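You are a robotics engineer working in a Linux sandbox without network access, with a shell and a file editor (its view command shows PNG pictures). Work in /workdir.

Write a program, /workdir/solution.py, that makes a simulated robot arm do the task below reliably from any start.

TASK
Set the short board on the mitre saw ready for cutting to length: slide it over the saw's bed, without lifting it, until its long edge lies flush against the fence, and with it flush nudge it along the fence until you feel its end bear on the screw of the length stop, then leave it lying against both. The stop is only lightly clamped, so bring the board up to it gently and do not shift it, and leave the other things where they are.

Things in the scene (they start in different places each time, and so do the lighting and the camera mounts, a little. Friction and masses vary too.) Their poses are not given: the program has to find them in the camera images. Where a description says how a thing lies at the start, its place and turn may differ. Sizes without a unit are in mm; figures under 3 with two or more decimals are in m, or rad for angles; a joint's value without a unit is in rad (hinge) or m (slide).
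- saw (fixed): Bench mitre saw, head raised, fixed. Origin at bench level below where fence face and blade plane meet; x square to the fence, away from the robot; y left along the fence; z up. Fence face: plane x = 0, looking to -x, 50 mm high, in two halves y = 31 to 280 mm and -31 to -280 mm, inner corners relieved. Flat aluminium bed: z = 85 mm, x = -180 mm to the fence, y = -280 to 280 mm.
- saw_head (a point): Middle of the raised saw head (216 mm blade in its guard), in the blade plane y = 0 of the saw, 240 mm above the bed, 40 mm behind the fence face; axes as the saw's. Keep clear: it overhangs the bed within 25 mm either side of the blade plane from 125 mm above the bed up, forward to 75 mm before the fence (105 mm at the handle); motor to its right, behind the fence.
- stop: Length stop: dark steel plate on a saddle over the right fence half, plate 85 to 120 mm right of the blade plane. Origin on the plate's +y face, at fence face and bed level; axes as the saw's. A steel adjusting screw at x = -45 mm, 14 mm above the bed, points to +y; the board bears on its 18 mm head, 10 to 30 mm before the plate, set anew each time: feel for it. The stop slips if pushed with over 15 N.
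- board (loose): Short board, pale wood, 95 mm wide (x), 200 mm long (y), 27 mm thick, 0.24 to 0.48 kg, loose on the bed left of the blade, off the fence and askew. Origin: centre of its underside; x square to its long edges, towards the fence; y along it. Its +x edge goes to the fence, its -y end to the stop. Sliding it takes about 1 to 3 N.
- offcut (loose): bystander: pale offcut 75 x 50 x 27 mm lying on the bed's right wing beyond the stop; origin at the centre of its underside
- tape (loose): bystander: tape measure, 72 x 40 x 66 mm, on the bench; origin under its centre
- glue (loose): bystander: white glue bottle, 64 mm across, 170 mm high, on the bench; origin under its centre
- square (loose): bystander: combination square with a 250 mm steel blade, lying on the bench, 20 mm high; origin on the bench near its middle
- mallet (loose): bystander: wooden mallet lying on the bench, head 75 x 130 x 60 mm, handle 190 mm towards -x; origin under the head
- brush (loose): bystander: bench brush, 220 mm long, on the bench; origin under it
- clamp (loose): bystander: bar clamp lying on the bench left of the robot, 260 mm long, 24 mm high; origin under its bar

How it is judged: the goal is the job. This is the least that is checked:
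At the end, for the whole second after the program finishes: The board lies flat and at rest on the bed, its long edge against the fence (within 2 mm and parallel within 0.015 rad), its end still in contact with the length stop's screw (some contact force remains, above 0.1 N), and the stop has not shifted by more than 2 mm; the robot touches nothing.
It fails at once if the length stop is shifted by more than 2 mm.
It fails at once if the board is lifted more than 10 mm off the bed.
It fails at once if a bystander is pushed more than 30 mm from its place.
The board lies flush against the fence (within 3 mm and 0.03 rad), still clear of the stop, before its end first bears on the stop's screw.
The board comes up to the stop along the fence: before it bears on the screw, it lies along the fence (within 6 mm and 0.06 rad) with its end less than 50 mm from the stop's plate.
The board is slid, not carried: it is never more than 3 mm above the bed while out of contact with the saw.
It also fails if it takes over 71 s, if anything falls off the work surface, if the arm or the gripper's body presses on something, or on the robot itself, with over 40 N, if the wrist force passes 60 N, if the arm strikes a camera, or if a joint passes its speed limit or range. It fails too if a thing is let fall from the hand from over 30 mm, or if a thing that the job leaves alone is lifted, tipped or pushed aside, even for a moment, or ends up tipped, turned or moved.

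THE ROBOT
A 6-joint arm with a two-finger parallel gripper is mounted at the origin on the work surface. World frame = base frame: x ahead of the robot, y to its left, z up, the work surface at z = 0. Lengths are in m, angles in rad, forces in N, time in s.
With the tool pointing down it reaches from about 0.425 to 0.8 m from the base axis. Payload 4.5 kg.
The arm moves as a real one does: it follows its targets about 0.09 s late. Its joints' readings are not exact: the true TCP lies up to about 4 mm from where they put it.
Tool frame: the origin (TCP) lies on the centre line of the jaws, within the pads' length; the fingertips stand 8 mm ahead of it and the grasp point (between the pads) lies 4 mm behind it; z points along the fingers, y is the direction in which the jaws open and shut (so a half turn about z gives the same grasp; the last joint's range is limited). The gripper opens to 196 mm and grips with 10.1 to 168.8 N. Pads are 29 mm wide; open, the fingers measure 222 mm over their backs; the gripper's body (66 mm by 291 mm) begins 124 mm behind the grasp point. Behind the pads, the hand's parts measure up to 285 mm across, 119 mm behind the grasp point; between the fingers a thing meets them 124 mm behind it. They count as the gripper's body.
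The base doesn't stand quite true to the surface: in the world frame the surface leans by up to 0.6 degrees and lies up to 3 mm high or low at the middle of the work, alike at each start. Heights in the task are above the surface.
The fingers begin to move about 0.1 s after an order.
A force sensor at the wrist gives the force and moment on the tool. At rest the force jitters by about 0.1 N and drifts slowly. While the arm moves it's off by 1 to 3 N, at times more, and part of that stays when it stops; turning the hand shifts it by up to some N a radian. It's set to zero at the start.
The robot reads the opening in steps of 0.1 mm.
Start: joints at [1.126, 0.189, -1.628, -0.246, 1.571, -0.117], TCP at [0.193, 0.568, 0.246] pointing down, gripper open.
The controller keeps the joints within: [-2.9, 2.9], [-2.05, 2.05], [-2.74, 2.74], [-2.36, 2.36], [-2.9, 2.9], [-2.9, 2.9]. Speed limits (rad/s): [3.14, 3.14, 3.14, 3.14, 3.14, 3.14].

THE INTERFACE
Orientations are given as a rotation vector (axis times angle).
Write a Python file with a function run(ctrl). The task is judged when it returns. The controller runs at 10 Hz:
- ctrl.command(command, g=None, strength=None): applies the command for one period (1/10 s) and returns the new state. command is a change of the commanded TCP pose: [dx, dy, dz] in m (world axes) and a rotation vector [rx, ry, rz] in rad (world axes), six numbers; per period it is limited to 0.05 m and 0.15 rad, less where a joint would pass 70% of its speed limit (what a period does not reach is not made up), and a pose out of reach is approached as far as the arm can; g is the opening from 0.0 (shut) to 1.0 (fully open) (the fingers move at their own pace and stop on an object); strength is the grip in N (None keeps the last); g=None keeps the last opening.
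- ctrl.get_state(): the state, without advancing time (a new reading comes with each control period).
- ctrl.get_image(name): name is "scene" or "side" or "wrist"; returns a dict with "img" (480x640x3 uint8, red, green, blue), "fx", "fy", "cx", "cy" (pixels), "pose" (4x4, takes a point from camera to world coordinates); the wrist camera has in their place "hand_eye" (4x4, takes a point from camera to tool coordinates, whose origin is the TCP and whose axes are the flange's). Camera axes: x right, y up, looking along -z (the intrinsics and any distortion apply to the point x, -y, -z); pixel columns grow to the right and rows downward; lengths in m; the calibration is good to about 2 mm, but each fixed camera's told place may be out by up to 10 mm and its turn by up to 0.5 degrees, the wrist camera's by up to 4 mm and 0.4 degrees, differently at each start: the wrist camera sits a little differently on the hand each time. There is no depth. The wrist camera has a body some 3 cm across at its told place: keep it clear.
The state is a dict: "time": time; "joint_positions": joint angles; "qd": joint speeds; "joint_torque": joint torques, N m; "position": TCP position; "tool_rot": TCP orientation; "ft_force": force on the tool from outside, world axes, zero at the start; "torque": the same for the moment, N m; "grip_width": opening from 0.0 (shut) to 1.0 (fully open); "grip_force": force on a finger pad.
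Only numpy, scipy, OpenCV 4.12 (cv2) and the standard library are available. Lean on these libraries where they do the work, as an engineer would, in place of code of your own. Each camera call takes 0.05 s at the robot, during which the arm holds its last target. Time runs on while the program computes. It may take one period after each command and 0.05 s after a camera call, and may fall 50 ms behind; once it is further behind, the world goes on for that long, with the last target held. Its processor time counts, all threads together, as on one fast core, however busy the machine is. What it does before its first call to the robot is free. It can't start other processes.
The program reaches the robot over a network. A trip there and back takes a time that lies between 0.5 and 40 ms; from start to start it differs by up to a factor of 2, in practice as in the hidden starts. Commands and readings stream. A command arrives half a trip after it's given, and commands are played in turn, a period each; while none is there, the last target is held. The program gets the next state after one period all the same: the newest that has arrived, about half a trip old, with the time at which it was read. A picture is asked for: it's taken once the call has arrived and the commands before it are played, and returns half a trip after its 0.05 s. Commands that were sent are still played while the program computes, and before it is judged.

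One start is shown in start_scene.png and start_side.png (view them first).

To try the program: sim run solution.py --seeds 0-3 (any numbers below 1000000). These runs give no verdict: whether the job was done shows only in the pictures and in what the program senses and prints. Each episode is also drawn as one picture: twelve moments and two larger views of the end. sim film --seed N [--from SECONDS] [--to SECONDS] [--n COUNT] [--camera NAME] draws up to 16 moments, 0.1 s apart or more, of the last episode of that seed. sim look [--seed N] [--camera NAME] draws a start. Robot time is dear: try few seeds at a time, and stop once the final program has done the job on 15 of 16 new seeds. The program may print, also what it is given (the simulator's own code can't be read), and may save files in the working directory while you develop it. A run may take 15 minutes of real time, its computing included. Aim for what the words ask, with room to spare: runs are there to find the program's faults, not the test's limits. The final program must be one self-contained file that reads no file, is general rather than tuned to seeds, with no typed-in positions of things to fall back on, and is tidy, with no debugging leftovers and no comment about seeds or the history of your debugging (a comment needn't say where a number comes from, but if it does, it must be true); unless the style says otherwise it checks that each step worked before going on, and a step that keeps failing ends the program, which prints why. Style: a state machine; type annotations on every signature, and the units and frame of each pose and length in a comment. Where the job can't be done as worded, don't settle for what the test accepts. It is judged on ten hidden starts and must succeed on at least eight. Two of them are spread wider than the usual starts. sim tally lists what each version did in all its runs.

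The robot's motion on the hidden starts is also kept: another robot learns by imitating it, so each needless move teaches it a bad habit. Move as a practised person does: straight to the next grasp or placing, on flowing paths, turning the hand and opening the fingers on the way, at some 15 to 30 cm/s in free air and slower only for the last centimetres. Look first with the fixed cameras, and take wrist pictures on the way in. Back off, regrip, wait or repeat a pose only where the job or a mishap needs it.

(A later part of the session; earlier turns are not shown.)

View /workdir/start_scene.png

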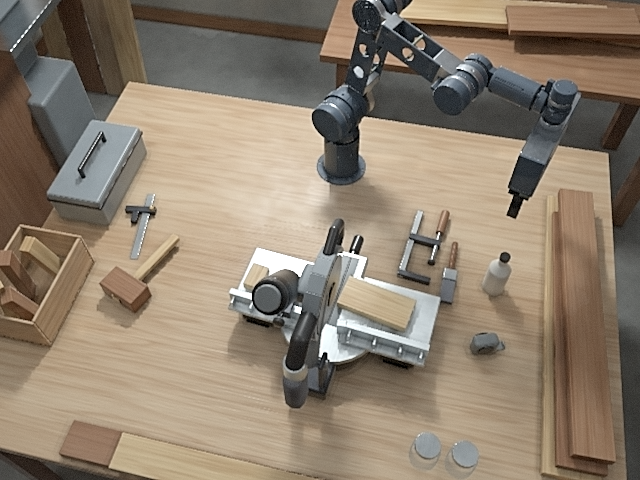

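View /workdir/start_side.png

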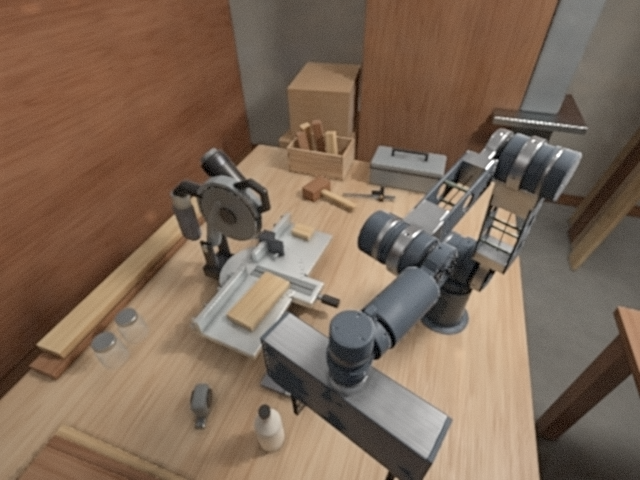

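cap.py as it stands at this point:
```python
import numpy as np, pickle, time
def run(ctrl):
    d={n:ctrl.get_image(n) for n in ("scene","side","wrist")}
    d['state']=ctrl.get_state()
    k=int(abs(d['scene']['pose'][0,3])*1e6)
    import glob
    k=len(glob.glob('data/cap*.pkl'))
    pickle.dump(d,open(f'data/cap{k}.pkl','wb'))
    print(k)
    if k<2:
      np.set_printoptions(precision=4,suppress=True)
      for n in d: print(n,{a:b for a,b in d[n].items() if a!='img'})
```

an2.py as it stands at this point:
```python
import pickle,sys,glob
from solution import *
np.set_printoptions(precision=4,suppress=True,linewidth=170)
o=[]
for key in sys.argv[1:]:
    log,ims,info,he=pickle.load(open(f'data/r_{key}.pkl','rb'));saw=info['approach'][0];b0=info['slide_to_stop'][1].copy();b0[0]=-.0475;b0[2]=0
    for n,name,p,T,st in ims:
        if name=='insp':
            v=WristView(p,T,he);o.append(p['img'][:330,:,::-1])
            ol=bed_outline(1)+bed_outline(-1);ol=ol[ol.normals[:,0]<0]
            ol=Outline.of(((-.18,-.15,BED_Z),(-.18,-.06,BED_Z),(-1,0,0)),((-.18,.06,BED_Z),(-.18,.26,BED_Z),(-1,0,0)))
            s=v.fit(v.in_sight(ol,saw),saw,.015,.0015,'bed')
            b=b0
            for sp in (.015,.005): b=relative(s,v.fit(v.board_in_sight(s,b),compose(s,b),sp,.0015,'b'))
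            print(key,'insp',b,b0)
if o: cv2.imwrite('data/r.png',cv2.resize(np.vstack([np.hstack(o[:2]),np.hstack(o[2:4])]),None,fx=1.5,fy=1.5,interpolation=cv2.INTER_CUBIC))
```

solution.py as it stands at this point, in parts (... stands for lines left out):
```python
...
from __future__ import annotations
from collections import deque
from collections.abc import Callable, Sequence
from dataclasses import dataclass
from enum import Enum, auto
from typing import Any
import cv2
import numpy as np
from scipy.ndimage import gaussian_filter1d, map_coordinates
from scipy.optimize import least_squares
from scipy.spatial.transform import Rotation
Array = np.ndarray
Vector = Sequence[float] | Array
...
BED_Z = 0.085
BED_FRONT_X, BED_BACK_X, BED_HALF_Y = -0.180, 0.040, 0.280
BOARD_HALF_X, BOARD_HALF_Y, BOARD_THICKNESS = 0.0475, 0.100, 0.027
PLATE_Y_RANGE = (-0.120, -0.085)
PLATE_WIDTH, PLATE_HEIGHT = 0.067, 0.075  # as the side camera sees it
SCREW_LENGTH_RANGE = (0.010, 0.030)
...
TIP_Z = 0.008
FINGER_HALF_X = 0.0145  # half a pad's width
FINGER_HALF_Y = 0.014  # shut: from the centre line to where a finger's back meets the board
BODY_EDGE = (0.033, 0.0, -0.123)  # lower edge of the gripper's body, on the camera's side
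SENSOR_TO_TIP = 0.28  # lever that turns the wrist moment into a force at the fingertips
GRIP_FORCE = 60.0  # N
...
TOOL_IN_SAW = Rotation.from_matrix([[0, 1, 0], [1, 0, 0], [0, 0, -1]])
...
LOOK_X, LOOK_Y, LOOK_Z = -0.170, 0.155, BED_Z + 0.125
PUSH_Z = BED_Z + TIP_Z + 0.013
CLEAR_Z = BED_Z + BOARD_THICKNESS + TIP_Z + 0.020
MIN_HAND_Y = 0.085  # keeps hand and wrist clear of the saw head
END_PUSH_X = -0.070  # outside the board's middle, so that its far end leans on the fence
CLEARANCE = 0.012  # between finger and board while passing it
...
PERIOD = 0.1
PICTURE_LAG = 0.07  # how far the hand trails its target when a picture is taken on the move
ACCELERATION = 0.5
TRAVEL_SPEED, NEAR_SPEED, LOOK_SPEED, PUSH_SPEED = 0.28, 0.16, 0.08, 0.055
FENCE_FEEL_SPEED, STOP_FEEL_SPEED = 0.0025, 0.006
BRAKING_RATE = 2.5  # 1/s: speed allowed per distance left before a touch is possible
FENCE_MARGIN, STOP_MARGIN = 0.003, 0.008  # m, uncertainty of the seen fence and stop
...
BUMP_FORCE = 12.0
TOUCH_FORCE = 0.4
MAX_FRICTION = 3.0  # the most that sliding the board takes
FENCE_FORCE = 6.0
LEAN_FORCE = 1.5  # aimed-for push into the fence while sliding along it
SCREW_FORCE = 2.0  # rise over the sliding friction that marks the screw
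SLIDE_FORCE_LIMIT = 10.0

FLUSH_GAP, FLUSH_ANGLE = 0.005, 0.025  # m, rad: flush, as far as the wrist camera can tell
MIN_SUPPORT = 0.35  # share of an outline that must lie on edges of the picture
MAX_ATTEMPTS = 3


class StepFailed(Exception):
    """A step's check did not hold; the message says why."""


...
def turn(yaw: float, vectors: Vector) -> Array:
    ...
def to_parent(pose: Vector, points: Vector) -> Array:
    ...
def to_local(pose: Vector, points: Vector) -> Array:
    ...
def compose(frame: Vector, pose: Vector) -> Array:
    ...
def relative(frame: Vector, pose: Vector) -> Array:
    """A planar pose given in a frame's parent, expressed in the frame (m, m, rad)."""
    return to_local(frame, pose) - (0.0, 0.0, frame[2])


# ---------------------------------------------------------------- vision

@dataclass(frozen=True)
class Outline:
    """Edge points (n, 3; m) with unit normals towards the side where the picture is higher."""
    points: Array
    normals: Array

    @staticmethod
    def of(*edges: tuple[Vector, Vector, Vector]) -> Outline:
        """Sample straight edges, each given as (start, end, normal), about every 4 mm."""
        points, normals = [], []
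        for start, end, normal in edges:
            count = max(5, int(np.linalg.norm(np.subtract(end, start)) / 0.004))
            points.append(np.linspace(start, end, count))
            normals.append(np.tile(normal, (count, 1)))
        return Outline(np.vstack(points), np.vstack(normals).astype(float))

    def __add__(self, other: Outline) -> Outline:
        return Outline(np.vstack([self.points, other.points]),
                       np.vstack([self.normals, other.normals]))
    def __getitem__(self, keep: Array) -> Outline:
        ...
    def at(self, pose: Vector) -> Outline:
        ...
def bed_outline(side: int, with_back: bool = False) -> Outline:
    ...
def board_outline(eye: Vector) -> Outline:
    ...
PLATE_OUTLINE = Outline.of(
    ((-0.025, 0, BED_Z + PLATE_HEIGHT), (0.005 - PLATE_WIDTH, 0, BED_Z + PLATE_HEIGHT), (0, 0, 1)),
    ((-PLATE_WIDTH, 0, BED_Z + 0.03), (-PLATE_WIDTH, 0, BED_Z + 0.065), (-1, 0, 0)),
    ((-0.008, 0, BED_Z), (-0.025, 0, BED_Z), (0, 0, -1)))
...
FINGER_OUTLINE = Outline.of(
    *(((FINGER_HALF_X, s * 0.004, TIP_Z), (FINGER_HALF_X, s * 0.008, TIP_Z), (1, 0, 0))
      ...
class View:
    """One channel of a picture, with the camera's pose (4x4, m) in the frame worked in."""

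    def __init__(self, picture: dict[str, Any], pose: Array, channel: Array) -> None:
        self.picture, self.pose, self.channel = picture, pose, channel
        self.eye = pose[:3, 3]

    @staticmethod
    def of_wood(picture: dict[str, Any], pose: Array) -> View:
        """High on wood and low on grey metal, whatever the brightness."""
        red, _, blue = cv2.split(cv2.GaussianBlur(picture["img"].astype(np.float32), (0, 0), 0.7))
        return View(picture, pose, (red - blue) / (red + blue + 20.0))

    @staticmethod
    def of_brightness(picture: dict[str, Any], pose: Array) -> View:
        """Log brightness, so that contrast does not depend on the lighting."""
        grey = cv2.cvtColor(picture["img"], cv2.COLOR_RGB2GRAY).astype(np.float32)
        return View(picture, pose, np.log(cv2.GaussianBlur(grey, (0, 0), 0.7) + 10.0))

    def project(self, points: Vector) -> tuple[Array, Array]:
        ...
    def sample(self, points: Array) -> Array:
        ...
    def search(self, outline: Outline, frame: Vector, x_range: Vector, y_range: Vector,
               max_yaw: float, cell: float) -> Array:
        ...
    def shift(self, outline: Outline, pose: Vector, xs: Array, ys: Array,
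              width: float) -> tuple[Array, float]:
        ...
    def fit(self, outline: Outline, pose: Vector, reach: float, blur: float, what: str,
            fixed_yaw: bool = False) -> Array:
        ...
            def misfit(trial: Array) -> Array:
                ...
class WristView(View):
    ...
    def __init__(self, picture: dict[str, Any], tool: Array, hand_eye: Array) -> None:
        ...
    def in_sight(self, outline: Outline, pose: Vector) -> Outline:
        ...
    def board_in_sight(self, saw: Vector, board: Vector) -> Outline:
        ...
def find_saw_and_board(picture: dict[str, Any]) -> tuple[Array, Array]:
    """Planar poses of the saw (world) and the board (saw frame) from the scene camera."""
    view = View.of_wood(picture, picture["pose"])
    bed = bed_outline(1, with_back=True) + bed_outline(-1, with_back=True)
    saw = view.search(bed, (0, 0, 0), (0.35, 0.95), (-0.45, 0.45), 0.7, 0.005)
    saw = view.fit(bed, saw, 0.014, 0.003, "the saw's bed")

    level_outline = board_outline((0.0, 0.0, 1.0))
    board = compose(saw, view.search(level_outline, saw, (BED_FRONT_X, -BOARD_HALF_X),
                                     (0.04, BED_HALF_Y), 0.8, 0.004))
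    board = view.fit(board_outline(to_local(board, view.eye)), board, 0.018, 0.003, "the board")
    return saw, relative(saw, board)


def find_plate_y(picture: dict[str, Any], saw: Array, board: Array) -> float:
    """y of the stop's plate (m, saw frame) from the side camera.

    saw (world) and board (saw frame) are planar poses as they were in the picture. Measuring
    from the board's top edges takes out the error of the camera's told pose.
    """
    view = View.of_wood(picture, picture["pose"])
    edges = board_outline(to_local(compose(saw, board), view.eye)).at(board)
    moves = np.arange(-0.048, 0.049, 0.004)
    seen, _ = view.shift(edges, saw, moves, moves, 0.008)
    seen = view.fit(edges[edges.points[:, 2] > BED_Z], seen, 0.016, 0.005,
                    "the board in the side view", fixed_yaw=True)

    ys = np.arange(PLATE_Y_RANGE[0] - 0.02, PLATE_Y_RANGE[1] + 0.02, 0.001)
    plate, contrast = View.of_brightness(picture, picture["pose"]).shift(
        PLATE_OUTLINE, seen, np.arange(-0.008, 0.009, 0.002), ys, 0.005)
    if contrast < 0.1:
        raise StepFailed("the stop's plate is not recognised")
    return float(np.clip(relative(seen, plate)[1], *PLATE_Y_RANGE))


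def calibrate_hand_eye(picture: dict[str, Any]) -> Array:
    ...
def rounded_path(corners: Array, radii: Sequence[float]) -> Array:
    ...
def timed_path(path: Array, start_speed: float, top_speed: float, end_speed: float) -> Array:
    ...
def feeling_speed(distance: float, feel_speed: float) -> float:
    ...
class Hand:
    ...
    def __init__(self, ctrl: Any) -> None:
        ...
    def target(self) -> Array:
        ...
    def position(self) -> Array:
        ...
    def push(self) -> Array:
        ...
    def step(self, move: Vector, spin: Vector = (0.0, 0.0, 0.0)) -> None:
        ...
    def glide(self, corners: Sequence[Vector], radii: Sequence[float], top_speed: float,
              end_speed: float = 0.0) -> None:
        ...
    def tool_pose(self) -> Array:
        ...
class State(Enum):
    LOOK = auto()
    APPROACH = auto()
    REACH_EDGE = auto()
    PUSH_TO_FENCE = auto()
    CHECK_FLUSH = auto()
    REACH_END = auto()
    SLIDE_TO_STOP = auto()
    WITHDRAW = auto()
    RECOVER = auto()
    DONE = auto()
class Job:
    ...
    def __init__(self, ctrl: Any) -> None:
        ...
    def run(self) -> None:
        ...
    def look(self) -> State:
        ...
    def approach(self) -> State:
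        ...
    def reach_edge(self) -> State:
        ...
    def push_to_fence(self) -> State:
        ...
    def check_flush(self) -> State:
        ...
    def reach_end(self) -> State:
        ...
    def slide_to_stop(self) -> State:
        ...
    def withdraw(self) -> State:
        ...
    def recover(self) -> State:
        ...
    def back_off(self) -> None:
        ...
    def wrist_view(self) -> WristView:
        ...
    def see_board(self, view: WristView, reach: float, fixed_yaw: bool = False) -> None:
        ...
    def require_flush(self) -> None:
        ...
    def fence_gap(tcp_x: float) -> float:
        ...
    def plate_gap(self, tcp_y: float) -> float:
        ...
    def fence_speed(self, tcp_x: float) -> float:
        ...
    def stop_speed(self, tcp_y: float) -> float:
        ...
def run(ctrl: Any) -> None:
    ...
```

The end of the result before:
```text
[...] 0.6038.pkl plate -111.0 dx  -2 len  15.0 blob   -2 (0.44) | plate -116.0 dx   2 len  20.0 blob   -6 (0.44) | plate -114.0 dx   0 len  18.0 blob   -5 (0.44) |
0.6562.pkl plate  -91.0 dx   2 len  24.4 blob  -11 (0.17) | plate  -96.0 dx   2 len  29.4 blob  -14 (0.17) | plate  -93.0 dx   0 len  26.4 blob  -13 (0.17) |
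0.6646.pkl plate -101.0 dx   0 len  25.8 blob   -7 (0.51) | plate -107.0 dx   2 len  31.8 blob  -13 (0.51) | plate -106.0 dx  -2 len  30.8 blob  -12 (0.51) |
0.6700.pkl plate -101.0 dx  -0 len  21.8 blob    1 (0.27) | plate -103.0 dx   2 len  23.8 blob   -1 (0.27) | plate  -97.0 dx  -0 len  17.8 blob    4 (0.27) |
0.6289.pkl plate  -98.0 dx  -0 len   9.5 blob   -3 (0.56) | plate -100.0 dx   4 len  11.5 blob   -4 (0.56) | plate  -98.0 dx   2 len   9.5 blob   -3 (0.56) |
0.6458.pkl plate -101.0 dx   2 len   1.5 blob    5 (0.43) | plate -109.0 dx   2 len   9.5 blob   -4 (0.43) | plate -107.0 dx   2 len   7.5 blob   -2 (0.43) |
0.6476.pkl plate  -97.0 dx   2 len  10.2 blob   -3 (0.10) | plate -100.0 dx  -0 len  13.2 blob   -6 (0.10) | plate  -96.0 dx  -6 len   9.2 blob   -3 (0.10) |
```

```bash
cd /workdir; cat > ed.py <<'E'
s=open('solution.py').read()
def rep(a,b):
    global s
    assert s.count(a)==1,a
    s=s.replace(a,b)
rep('''    @staticmethod
    def of_brightness(''','''    @staticmethod
    def of_redness(picture: dict[str, Any], pose: Array) -> View:
        """Like of_wood, but linear: shadows show, yet a blurred edge keeps its place."""
        red, _, blue = cv2.split(cv2.GaussianBlur(picture["img"].astype(np.float32), (0, 0), 0.7))
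        return View(picture, pose, (red - blue) / np.mean(red + blue))

    @staticmethod
    def of_brightness(''')
rep('''    view = View.of_wood(picture, picture["pose"])
    edges =''','''    view = View.of_redness(picture, picture["pose"])
    edges =''')
open('solution.py','w').write(s)
E
python3 ed.py; python3 - <<'E'
import pickle
from solution import *
for k in range(8):
    d=pickle.load(open(f'data/cap{k}.pkl','rb'));print(round(find_plate_y(d['side'],*find_saw_and_board(d['scene'])),3),end=' ')
E
echo; sim run solution.py --seeds 200-207 | grep -v -e printed: 
```

```text
-0.09 -0.111 -0.098 -0.116 -0.11 -0.087 -0.12 -0.096 
seed 200: ran (17.38 s, 0.1 s of it while the program computed)
  peaks (forces smoothed over 0.04 s; joint_speed as a share of its limit): {'wrist_N': 11.76, 'joint_speed': 0.23}
    Felt the screw 21 mm before the stop's plate, pushing with 6.3 N.
    The board lies against the fence and the stop.
seed 201: ran (17.37 s, 0.09 s of it while the program computed)
  peaks (forces smoothed over 0.04 s; joint_speed as a share of its limit): {'wrist_N': 17.77, 'joint_speed': 0.26}
    Felt the screw 19 mm before the stop's plate, pushing with 5.8 N.
    The board lies against the fence and the stop.
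seed 202: ran (16.57 s, 0.09 s of it while the program computed)
  peaks (forces smoothed over 0.04 s; joint_speed as a share of its limit): {'wrist_N': 11.67, 'joint_speed': 0.27}
    Felt the screw 21 mm before the stop's plate, pushing with 4.8 N.
    The board lies against the fence and the stop.
seed 203: ran (15.56 s, 0.1 s of it while the program computed)
  peaks (forces smoothed over 0.04 s; joint_speed as a share of its limit): {'wrist_N': 16.46, 'joint_speed': 0.23}
    Felt the screw 29 mm before the stop's plate, pushing with 6.6 N.
    The board lies against the fence and the stop.
seed 204: ran (17.37 s, 0.09 s of it while the program computed)
  peaks (forces smoothed over 0.04 s; joint_speed as a share of its limit): {'wrist_N': 14.59, 'joint_speed': 0.23}
    Felt the screw 16 mm before the stop's plate, pushing with 5.0 N.
    The board lies against the fence and the stop.
seed 205: ran (18.94 s, 0.08 s of it while the program computed)
  peaks (forces smoothed over 0.04 s; joint_speed as a share of its limit): {'wrist_N': 17.24, 'joint_speed': 0.25}
    Felt the screw 10 mm before the stop's plate, pushing with 6.0 N.
    The board lies against the fence and the stop.
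seed 206: ran (18.07 s, 0.09 s of it while the program computed)
  peaks (forces smoothed over 0.04 s; joint_speed as a share of its limit): {'wrist_N': 10.94, 'joint_speed': 0.23}
    Felt the screw 17 mm before the stop's plate, pushing with 6.2 N.
    The board lies against the fence and the stop.
seed 207: ran (18.87 s, 0.11 s of it while the program computed)
  peaks (forces smoothed over 0.04 s; joint_speed as a share of its limit): {'wrist_N': 18.21, 'joint_speed': 0.28}
    Felt the screw 12 mm before the stop's plate, pushing with 4.8 N.
    The board lies against the fence and the stop.
seed 200 drawn, picture: /workdir/pics/film_40_200.png
seed 201 drawn, picture: /workdir/pics/film_40_201.png
seed 202 drawn, picture: /workdir/pics/film_40_202.png
seed 203 drawn, picture: /workdir/pics/film_40_203.png
seed 204 drawn, picture: /workdir/pics/film_40_204.png
seed 205 drawn, picture: /workdir/pics/film_40_205.png
seed 206 drawn, picture: /workdir/pics/film_40_206.png
seed 207 drawn, picture: /workdir/pics/film_40_207.png
8 run
```

```bash
cd /workdir; sim run solution.py --seeds 208-215 | grep -v -e printed: -e drawn; sim tally; sim film --seed 205 --from 2 --to 18.5 --n 12 --camera side
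```

View /workdir/pics/film_40_205.png

```text
seed 208: ran (16.19 s, 0.1 s of it while the program computed)
  peaks (forces smoothed over 0.04 s; joint_speed as a share of its limit): {'wrist_N': 15.16, 'joint_speed': 0.26}
    Felt the screw 25 mm before the stop's plate, pushing with 6.6 N.
    The board lies against the fence and the stop.
seed 209: ran (15.98 s, 0.11 s of it while the program computed)
  peaks (forces smoothed over 0.04 s; joint_speed as a share of its limit): {'wrist_N': 15.07, 'joint_speed': 0.22}
    Felt the screw 27 mm before the stop's plate, pushing with 6.2 N.
    The board lies against the fence and the stop.
seed 210: ran (17.01 s, 0.1 s of it while the program computed)
  peaks (forces smoothed over 0.04 s; joint_speed as a share of its limit): {'wrist_N': 14.45, 'joint_speed': 0.29}
    Felt the screw 23 mm before the stop's plate, pushing with 5.3 N.
    The board lies against the fence and the stop.
seed 211: ran (15.26 s, 0.1 s of it while the program computed)
  peaks (forces smoothed over 0.04 s; joint_speed as a share of its limit): {'wrist_N': 13.39, 'joint_speed': 0.27}
    Felt the screw 32 mm before the stop's plate, pushing with 6.2 N.
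    The board lies against the fence and the stop.
seed 212: ran (18.68 s, 0.08 s of it while the program computed)
  peaks (forces smoothed over 0.04 s; joint_speed as a share of its limit): {'wrist_N': 15.62, 'joint_speed': 0.26}
    Felt the screw 13 mm before the stop's plate, pushing with 5.6 N.
    The board lies against the fence and the stop.
seed 213: ran (15.87 s, 0.07 s of it while the program computed)
  peaks (forces smoothed over 0.04 s; joint_speed as a share of its limit): {'wrist_N': 14.12, 'joint_speed': 0.23}
    Felt the screw 29 mm before the stop's plate, pushing with 5.4 N.
    The board lies against the fence and the stop.
seed 214: ran (15.77 s, 0.1 s of it while the program computed)
  peaks (forces smoothed over 0.04 s; joint_speed as a share of its limit): {'wrist_N': 16.36, 'joint_speed': 0.27}
    Felt the screw 26 mm before the stop's plate, pushing with 6.0 N.
    The board lies against the fence and the stop.
seed 215: ran (2.33 s, 0.27 s of it while the program computed)
  peaks (forces smoothed over 0.04 s; joint_speed as a share of its limit): {'wrist_N': 0.07, 'joint_speed': 0.0}
    LOOK failed: the stop's plate is not recognised
    LOOK failed: the stop's plate is not recognised
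    LOOK failed: the stop's plate is not recognised
    Giving up after 3 failed attempts.
8 run
version 1, cap.py: 8 runs, on seeds 0-7; peak wrist force 0 N, highest fall 0 mm, largest shift of a thing to be left alone 0 mm
version 2, e1.py: 2 runs, on seeds 4-5; peak wrist force 3 N, highest fall 0 mm, largest shift of a thing to be left alone 0 mm
version 3, e2.py: 1 runs, on seeds 5; peak wrist force 29 N, highest fall 0 mm, largest shift of a thing to be left alone 0 mm
version 4, dev.py: 4 runs, on seeds 0-3; peak wrist force 17 N, highest fall 0 mm, largest shift of a thing to be left alone 0 mm
version 5, dev.py: 4 runs, on seeds 6-9; peak wrist force 19 N, highest fall 0 mm, largest shift of a thing to be left alone 0 mm
version 6, dev.py: 2 runs, on seeds 0-1; peak wrist force 13 N, highest fall 0 mm, largest shift of a thing to be left alone 0 mm
version 7, solution.py: 8 runs, on seeds 100-107; peak wrist force 18 N, highest fall 0 mm, largest shift of a thing to be left alone 0 mm
version 8, dev.py: 3 runs, on seeds 102-103,107; peak wrist force 15 N, highest fall 0 mm, largest shift of a thing to be left alone 0 mm
version 9, solution.py as it stands: 16 runs, on seeds 200-215; peak wrist force 18 N, highest fall 0 mm, largest shift of a thing to be left alone 0 mm
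picture: /workdir/pics/part_0_205.png
```

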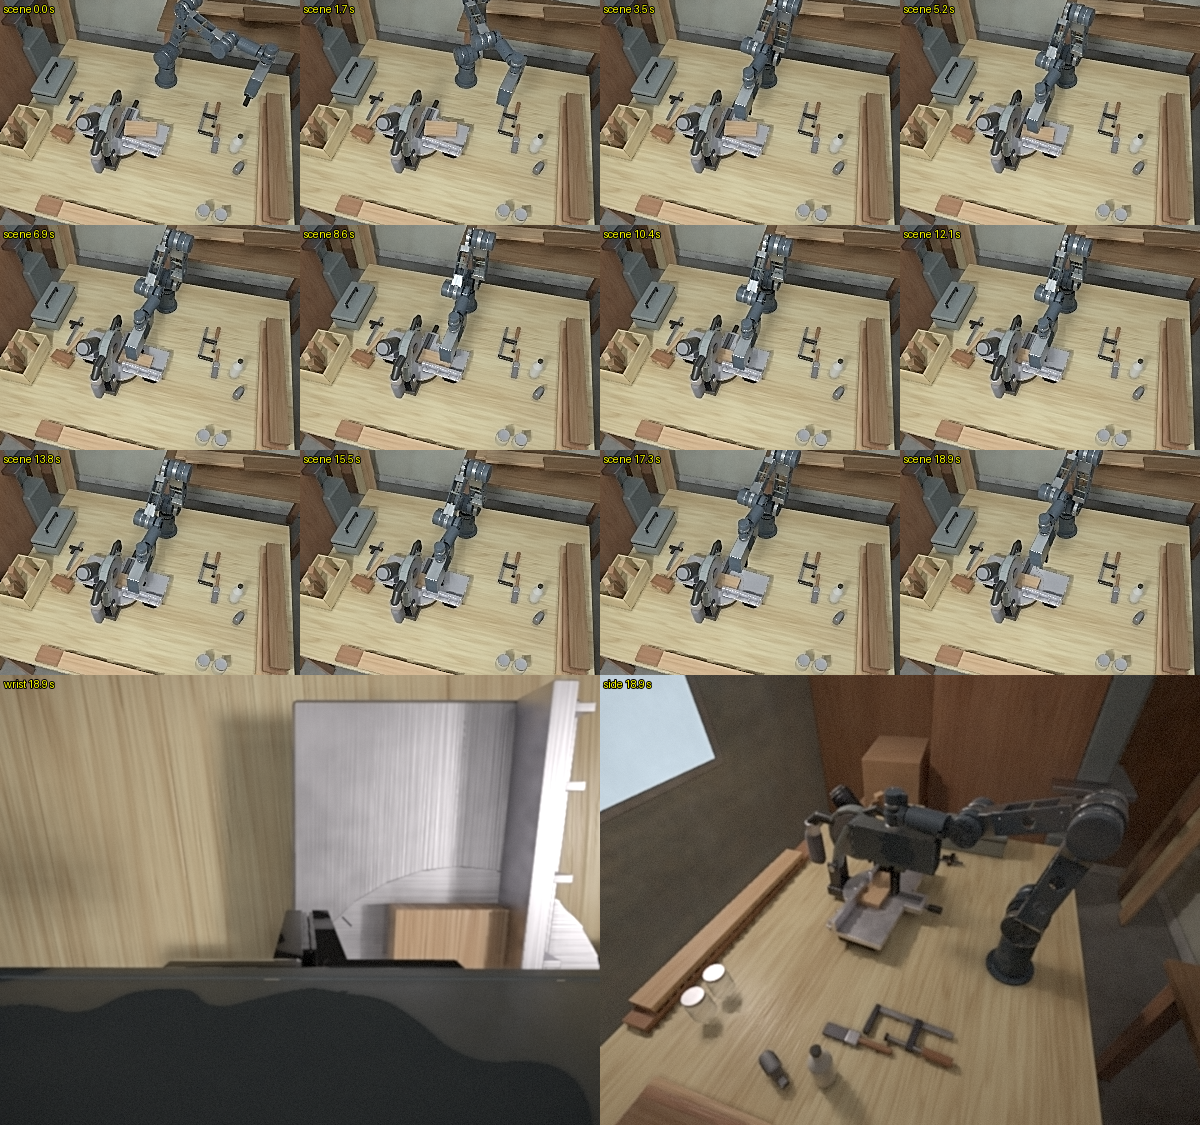

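```bash
cd /workdir; mkdir -p data/c; cat > cap.py <<'E'
import pickle
def run(ctrl):
    d={n:ctrl.get_image(n) for n in ("side","scene")}
    k='%.5f'%d['scene']['pose'][1,3];pickle.dump(d,open(f'data/c/{k}.pkl','wb'));print(k)
E
sim run cap.py --seeds 215 | tail -3; sim run cap.py --seeds 300-339 | tail -1
cat > an5.py <<'E'
import pickle,glob,sys
from solution import *
np.set_printoptions(precision=3,suppress=True,linewidth=170)
res=[];calls=[]
_s=View.shift;_f=View.fit
def sh(self,o,*a):
    r=_s(self,o,*a);calls.append((self,o,*r));return r
def ft(self,o,*a,**k):
    r=_f(self,o,*a,**k);calls.append((self,o,r,None));return r
View.shift=sh;View.fit=ft
for fn in sorted(glob.glob('data/c/*')):
    d=pickle.load(open(fn,'rb'));calls.clear();s=b=None
    try: s,b=find_saw_and_board(d['scene']);p=find_plate_y(d['side'],s,b)
    except StepFailed as e: p=str(e)
    c=calls[-1][3] or 0
    print(fn,s,b,p if isinstance(p,str) else round(p,3),'%.2f'%c,relative(s,calls[-2][2])[:2],relative(calls[-2][2],calls[-1][2])[:2])
    pic=d['side'];im=cv2.resize(np.clip(pic['img'][...,::-1]*(110/pic['img'].mean()),0,255).astype('u1'),None,fx=3,fy=3,interpolation=cv2.INTER_CUBIC)
    for (v,o,q,_),col in zip(calls[-2:],((255,0,0),(0,0,255))):
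        for rr,cc in zip(*v.project(o.at(q).points)): cv2.circle(im,(int(cc*3+1.5),int(rr*3+1.5)),1,col,-1)
    rr,cc=int(rr*3),int(cc*3);t=im[rr-110:rr+190,cc-120:cc+150].copy();cv2.putText(t,fn[7:-4]+' %.2f'%c,(3,15),0,.5,(0,255,255));res.append((c,t))
res.sort(key=lambda r:r[0]);o=[r[1] for r in res]
while len(o)%7:o.append(o[0]*0)
cv2.imwrite('data/r.png',np.vstack([np.hstack(o[i:i+7]) for i in range(0,len(o),7)]))
E
python3 an5.py
```

View /workdir/data/r.png

```text
  printed:
    0.24820
1 run
40 run
data/c/0.22913.pkl [ 0.541 -0.179 -0.129] [-0.093  0.109 -0.182] -0.1 0.17 [0.005 0.015] [ 0.002 -0.1  ]
data/c/0.22976.pkl [ 0.603  0.048 -0.057] [-0.104  0.125  0.173] -0.109 0.46 [-0.002  0.008] [-0.002 -0.109]
data/c/0.22988.pkl [ 0.675 -0.056 -0.067] [-0.106  0.142 -0.119] -0.114 0.40 [0.001 0.017] [-0.008 -0.114]
data/c/0.23359.pkl [ 0.647 -0.16  -0.062] [-0.097  0.137 -0.002] -0.112 0.38 [-0.003  0.009] [-0.002 -0.112]
data/c/0.23469.pkl [ 0.648 -0.074  0.024] [-0.111  0.116  0.015] -0.097 0.33 [ 0.01  -0.001] [-0.006 -0.097]
data/c/0.23516.pkl [ 0.574 -0.03   0.005] [-0.1    0.144  0.199] -0.092 0.58 [0.008 0.002] [ 0.004 -0.092]
data/c/0.23645.pkl [ 0.578 -0.075 -0.102] [-0.11   0.134  0.224] -0.085 0.72 [-0.006 -0.006] [-0.004 -0.08 ]
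data/c/0.23717.pkl [ 0.554 -0.005  0.057] [-0.097  0.115  0.273] -0.093 0.55 [0.005 0.   ] [ 0.    -0.093]
data/c/0.23943.pkl [0.593 0.035 0.03 ] [-0.093  0.107  0.069] -0.116 0.46 [-0.001  0.008] [-0.004 -0.116]
data/c/0.24052.pkl [ 0.65  -0.007 -0.065] [-0.1    0.135  0.018] -0.115 0.40 [ 0.001 -0.01 ] [-0.004 -0.115]
data/c/0.24211.pkl [ 0.679 -0.039  0.007] [-0.098  0.141 -0.046] -0.101 0.21 [-0.016 -0.003] [-0.008 -0.101]
data/c/0.24213.pkl [ 0.621 -0.107  0.022] [-0.091  0.128  0.162] -0.085 0.65 [-0.007 -0.026] [-0.002 -0.083]
data/c/0.24252.pkl [0.628 0.031 0.085] [-0.107  0.118  0.138] -0.094 0.36 [-0.014  0.004] [ 0.002 -0.094]
data/c/0.24303.pkl [ 0.626 -0.004  0.038] [-0.102  0.117 -0.169] -0.096 0.54 [-0.009  0.01 ] [-0.004 -0.096]
data/c/0.24357.pkl [ 0.646 -0.097 -0.064] [-0.097  0.137 -0.098] -0.096 0.43 [0.01  0.002] [-0.002 -0.096]
data/c/0.24383.pkl [0.576 0.057 0.097] [-0.11   0.129 -0.127] -0.095 0.30 [0.019 0.004] [-0.004 -0.095]
data/c/0.24405.pkl [0.587 0.046 0.049] [-0.102  0.123 -0.022] -0.087 0.40 [-0.016 -0.014] [-0.004 -0.087]
data/c/0.24416.pkl [0.651 0.073 0.138] [-0.092  0.145 -0.222] -0.107 0.38 [ 0.001 -0.007] [-0.002 -0.107]
data/c/0.24455.pkl [ 0.627 -0.152  0.118] [-0.111  0.109  0.009] -0.108 0.63 [-0.011 -0.008] [ 0.002 -0.108]
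data/c/0.24676.pkl [ 0.651 -0.079  0.041] [-0.101  0.147  0.004] -0.104 0.53 [0.006 0.012] [-0.    -0.104]
data/c/0.24752.pkl [0.617 0.039 0.085] [-0.099  0.132 -0.24 ] -0.112 0.59 [-0.005  0.011] [-0.006 -0.112]
data/c/0.24773.pkl [ 0.676  0.117 -0.059] [-0.11   0.113 -0.053] -0.104 0.81 [-0.003 -0.016] [-0.008 -0.104]
data/c/0.24820.pkl [ 0.595 -0.167  0.1  ] [-0.105  0.131 -0.096] the stop's plate is not recognised 0.10 [ 0.002 -0.006] [-0.004 -0.103]
data/c/0.24853.pkl [ 0.511 -0.146 -0.147] [-0.117  0.129  0.32 ] -0.109 0.47 [ 0.032 -0.013] [-0.004 -0.109]
data/c/0.24858.pkl [0.676 0.093 0.058] [-0.092  0.109 -0.25 ] -0.085 0.33 [-0.011 -0.011] [-0.006 -0.084]
data/c/0.24876.pkl [ 0.64  -0.145 -0.104] [-0.095  0.135  0.242] -0.106 0.38 [-0.012 -0.004] [-0.004 -0.106]
data/c/0.25128.pkl [ 0.652 -0.101 -0.043] [-0.112  0.138  0.07 ] -0.099 0.42 [0.003 0.001] [ 0.    -0.099]
data/c/0.25341.pkl [ 0.681 -0.035  0.009] [-0.098  0.135  0.293] -0.093 0.36 [-0.006  0.004] [-0.002 -0.093]
data/c/0.25493.pkl [0.597 0.097 0.043] [-0.1    0.141  0.157] -0.104 0.37 [ 0.022 -0.015] [-0.002 -0.104]
data/c/0.25500.pkl [0.581 0.09  0.124] [-0.103  0.133 -0.109] -0.09 0.57 [-0.005  0.008] [-0.002 -0.09 ]
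data/c/0.25748.pkl [ 0.559 -0.135 -0.053] [-0.099  0.153  0.227] -0.086 0.48 [ 0.005 -0.   ] [-0.002 -0.086]
data/c/0.25872.pkl [ 0.59  -0.047 -0.037] [-0.106  0.12  -0.083] -0.12 0.41 [ 0.004 -0.003] [-0.    -0.124]
data/c/0.25977.pkl [ 0.67  -0.133  0.122] [-0.093  0.142 -0.189] -0.111 0.40 [-0.005 -0.012] [-0.002 -0.111]
data/c/0.25991.pkl [0.661 0.121 0.042] [-0.112  0.108 -0.262] -0.096 0.25 [ 0.005 -0.001] [-0.008 -0.096]
data/c/0.26169.pkl [0.685 0.012 0.1  ] [-0.094  0.106  0.04 ] -0.12 0.29 [-0.009  0.011] [-0.004 -0.121]
data/c/0.26221.pkl [ 0.622 -0.053  0.05 ] [-0.101  0.138 -0.265] -0.094 0.34 [0.005 0.011] [ 0.    -0.094]
data/c/0.26598.pkl [ 0.561 -0.048  0.12 ] [-0.103  0.141 -0.249] -0.086 0.47 [0.007 0.011] [-0.006 -0.086]
data/c/0.26665.pkl [0.644 0.095 0.043] [-0.09   0.114  0.118] -0.089 0.68 [ 0.008 -0.01 ] [ 0.    -0.089]
data/c/0.26756.pkl [ 0.552  0.092 -0.05 ] [-0.112  0.141  0.28 ] -0.106 0.48 [-0.001  0.002] [ 0.    -0.106]
data/c/0.27134.pkl [0.673 0.038 0.076] [-0.099  0.147 -0.038] -0.09 0.36 [ 0.01  -0.009] [-0.002 -0.09 ]
data/c/0.27140.pkl [ 0.662  0.067 -0.113] [-0.094  0.127  0.098] -0.103 0.22 [0.006 0.015] [-0.008 -0.103]
```

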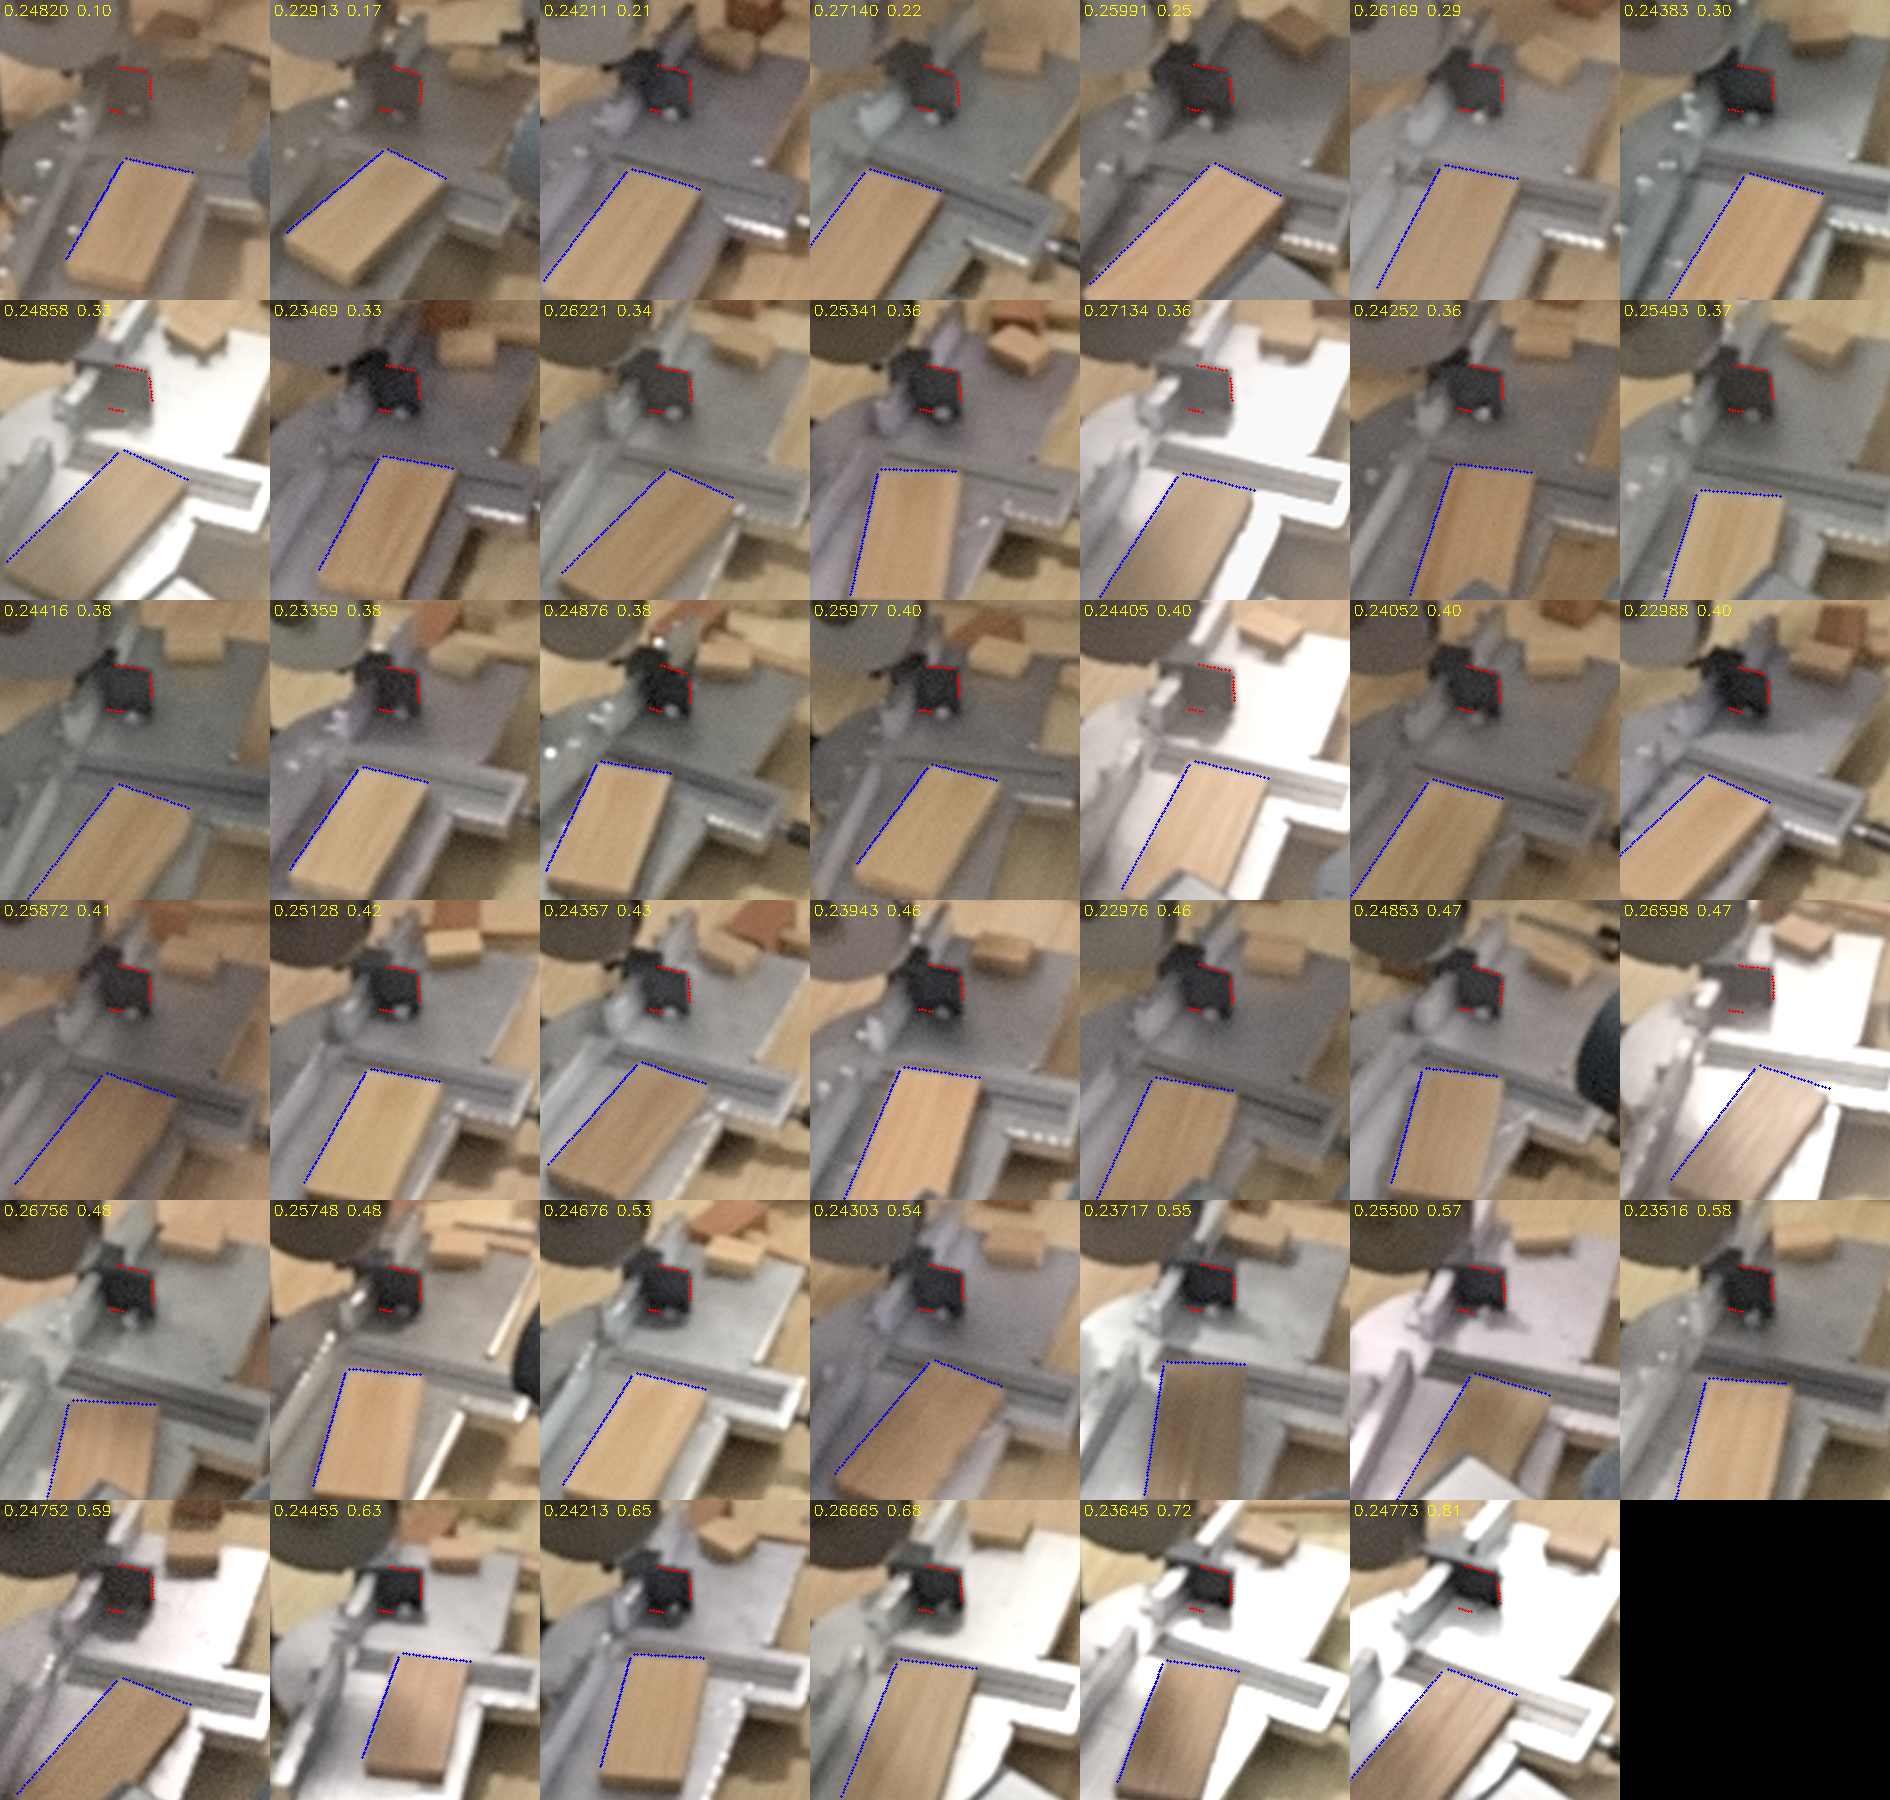

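```bash
cd /workdir; cat > ed.py <<'E'
s=open('solution.py').read()
def rep(a,b):
    global s
    assert s.count(a)==1,a
    s=s.replace(a,b)
rep("if contrast < 0.1:","if contrast < MIN_PLATE_CONTRAST:")
rep("MAX_ATTEMPTS = 3","MIN_PLATE_CONTRAST = 0.04  # log brightness; in hazy light the plate is faint\nMAX_ATTEMPTS = 3")
rep("np.arange(-0.008, 0.009, 0.002), ys","np.arange(-0.012, 0.011, 0.002), ys")
open('solution.py','w').write(s)
E
python3 ed.py; python3 an5.py | awk '/recogn/'; ls -tr data/c | tail -40 | cat -n | grep -e 0.24853 -e 0.22913 -e 0.24773 -e 0.23645 -e 0.25991 -e 0.24858; ls pics | grep -c _3[0-3][0-9]
python3 - <<'E'
import glob,cv2,pickle,numpy as np
F={f:cv2.imread(f)[:225,:300].astype('f4') for f in glob.glob('pics/film_*_3[0-3][0-9].png')}
for k in '0.24853 0.22913 0.24773 0.23645 0.25991 0.24858'.split():
    a=cv2.resize(pickle.load(open(f'data/c/{k}.pkl','rb'))['scene']['img'][...,::-1],(300,225),interpolation=cv2.INTER_AREA).astype('f4')
    if F: print(k,min((abs(a-v).mean(),f) for f,v in F.items()))
E
```

```text
     6	0.25991.pkl
    12	0.24858.pkl
    14	0.24853.pkl
    16	0.23645.pkl
    31	0.24773.pkl
    37	0.22913.pkl
0
```

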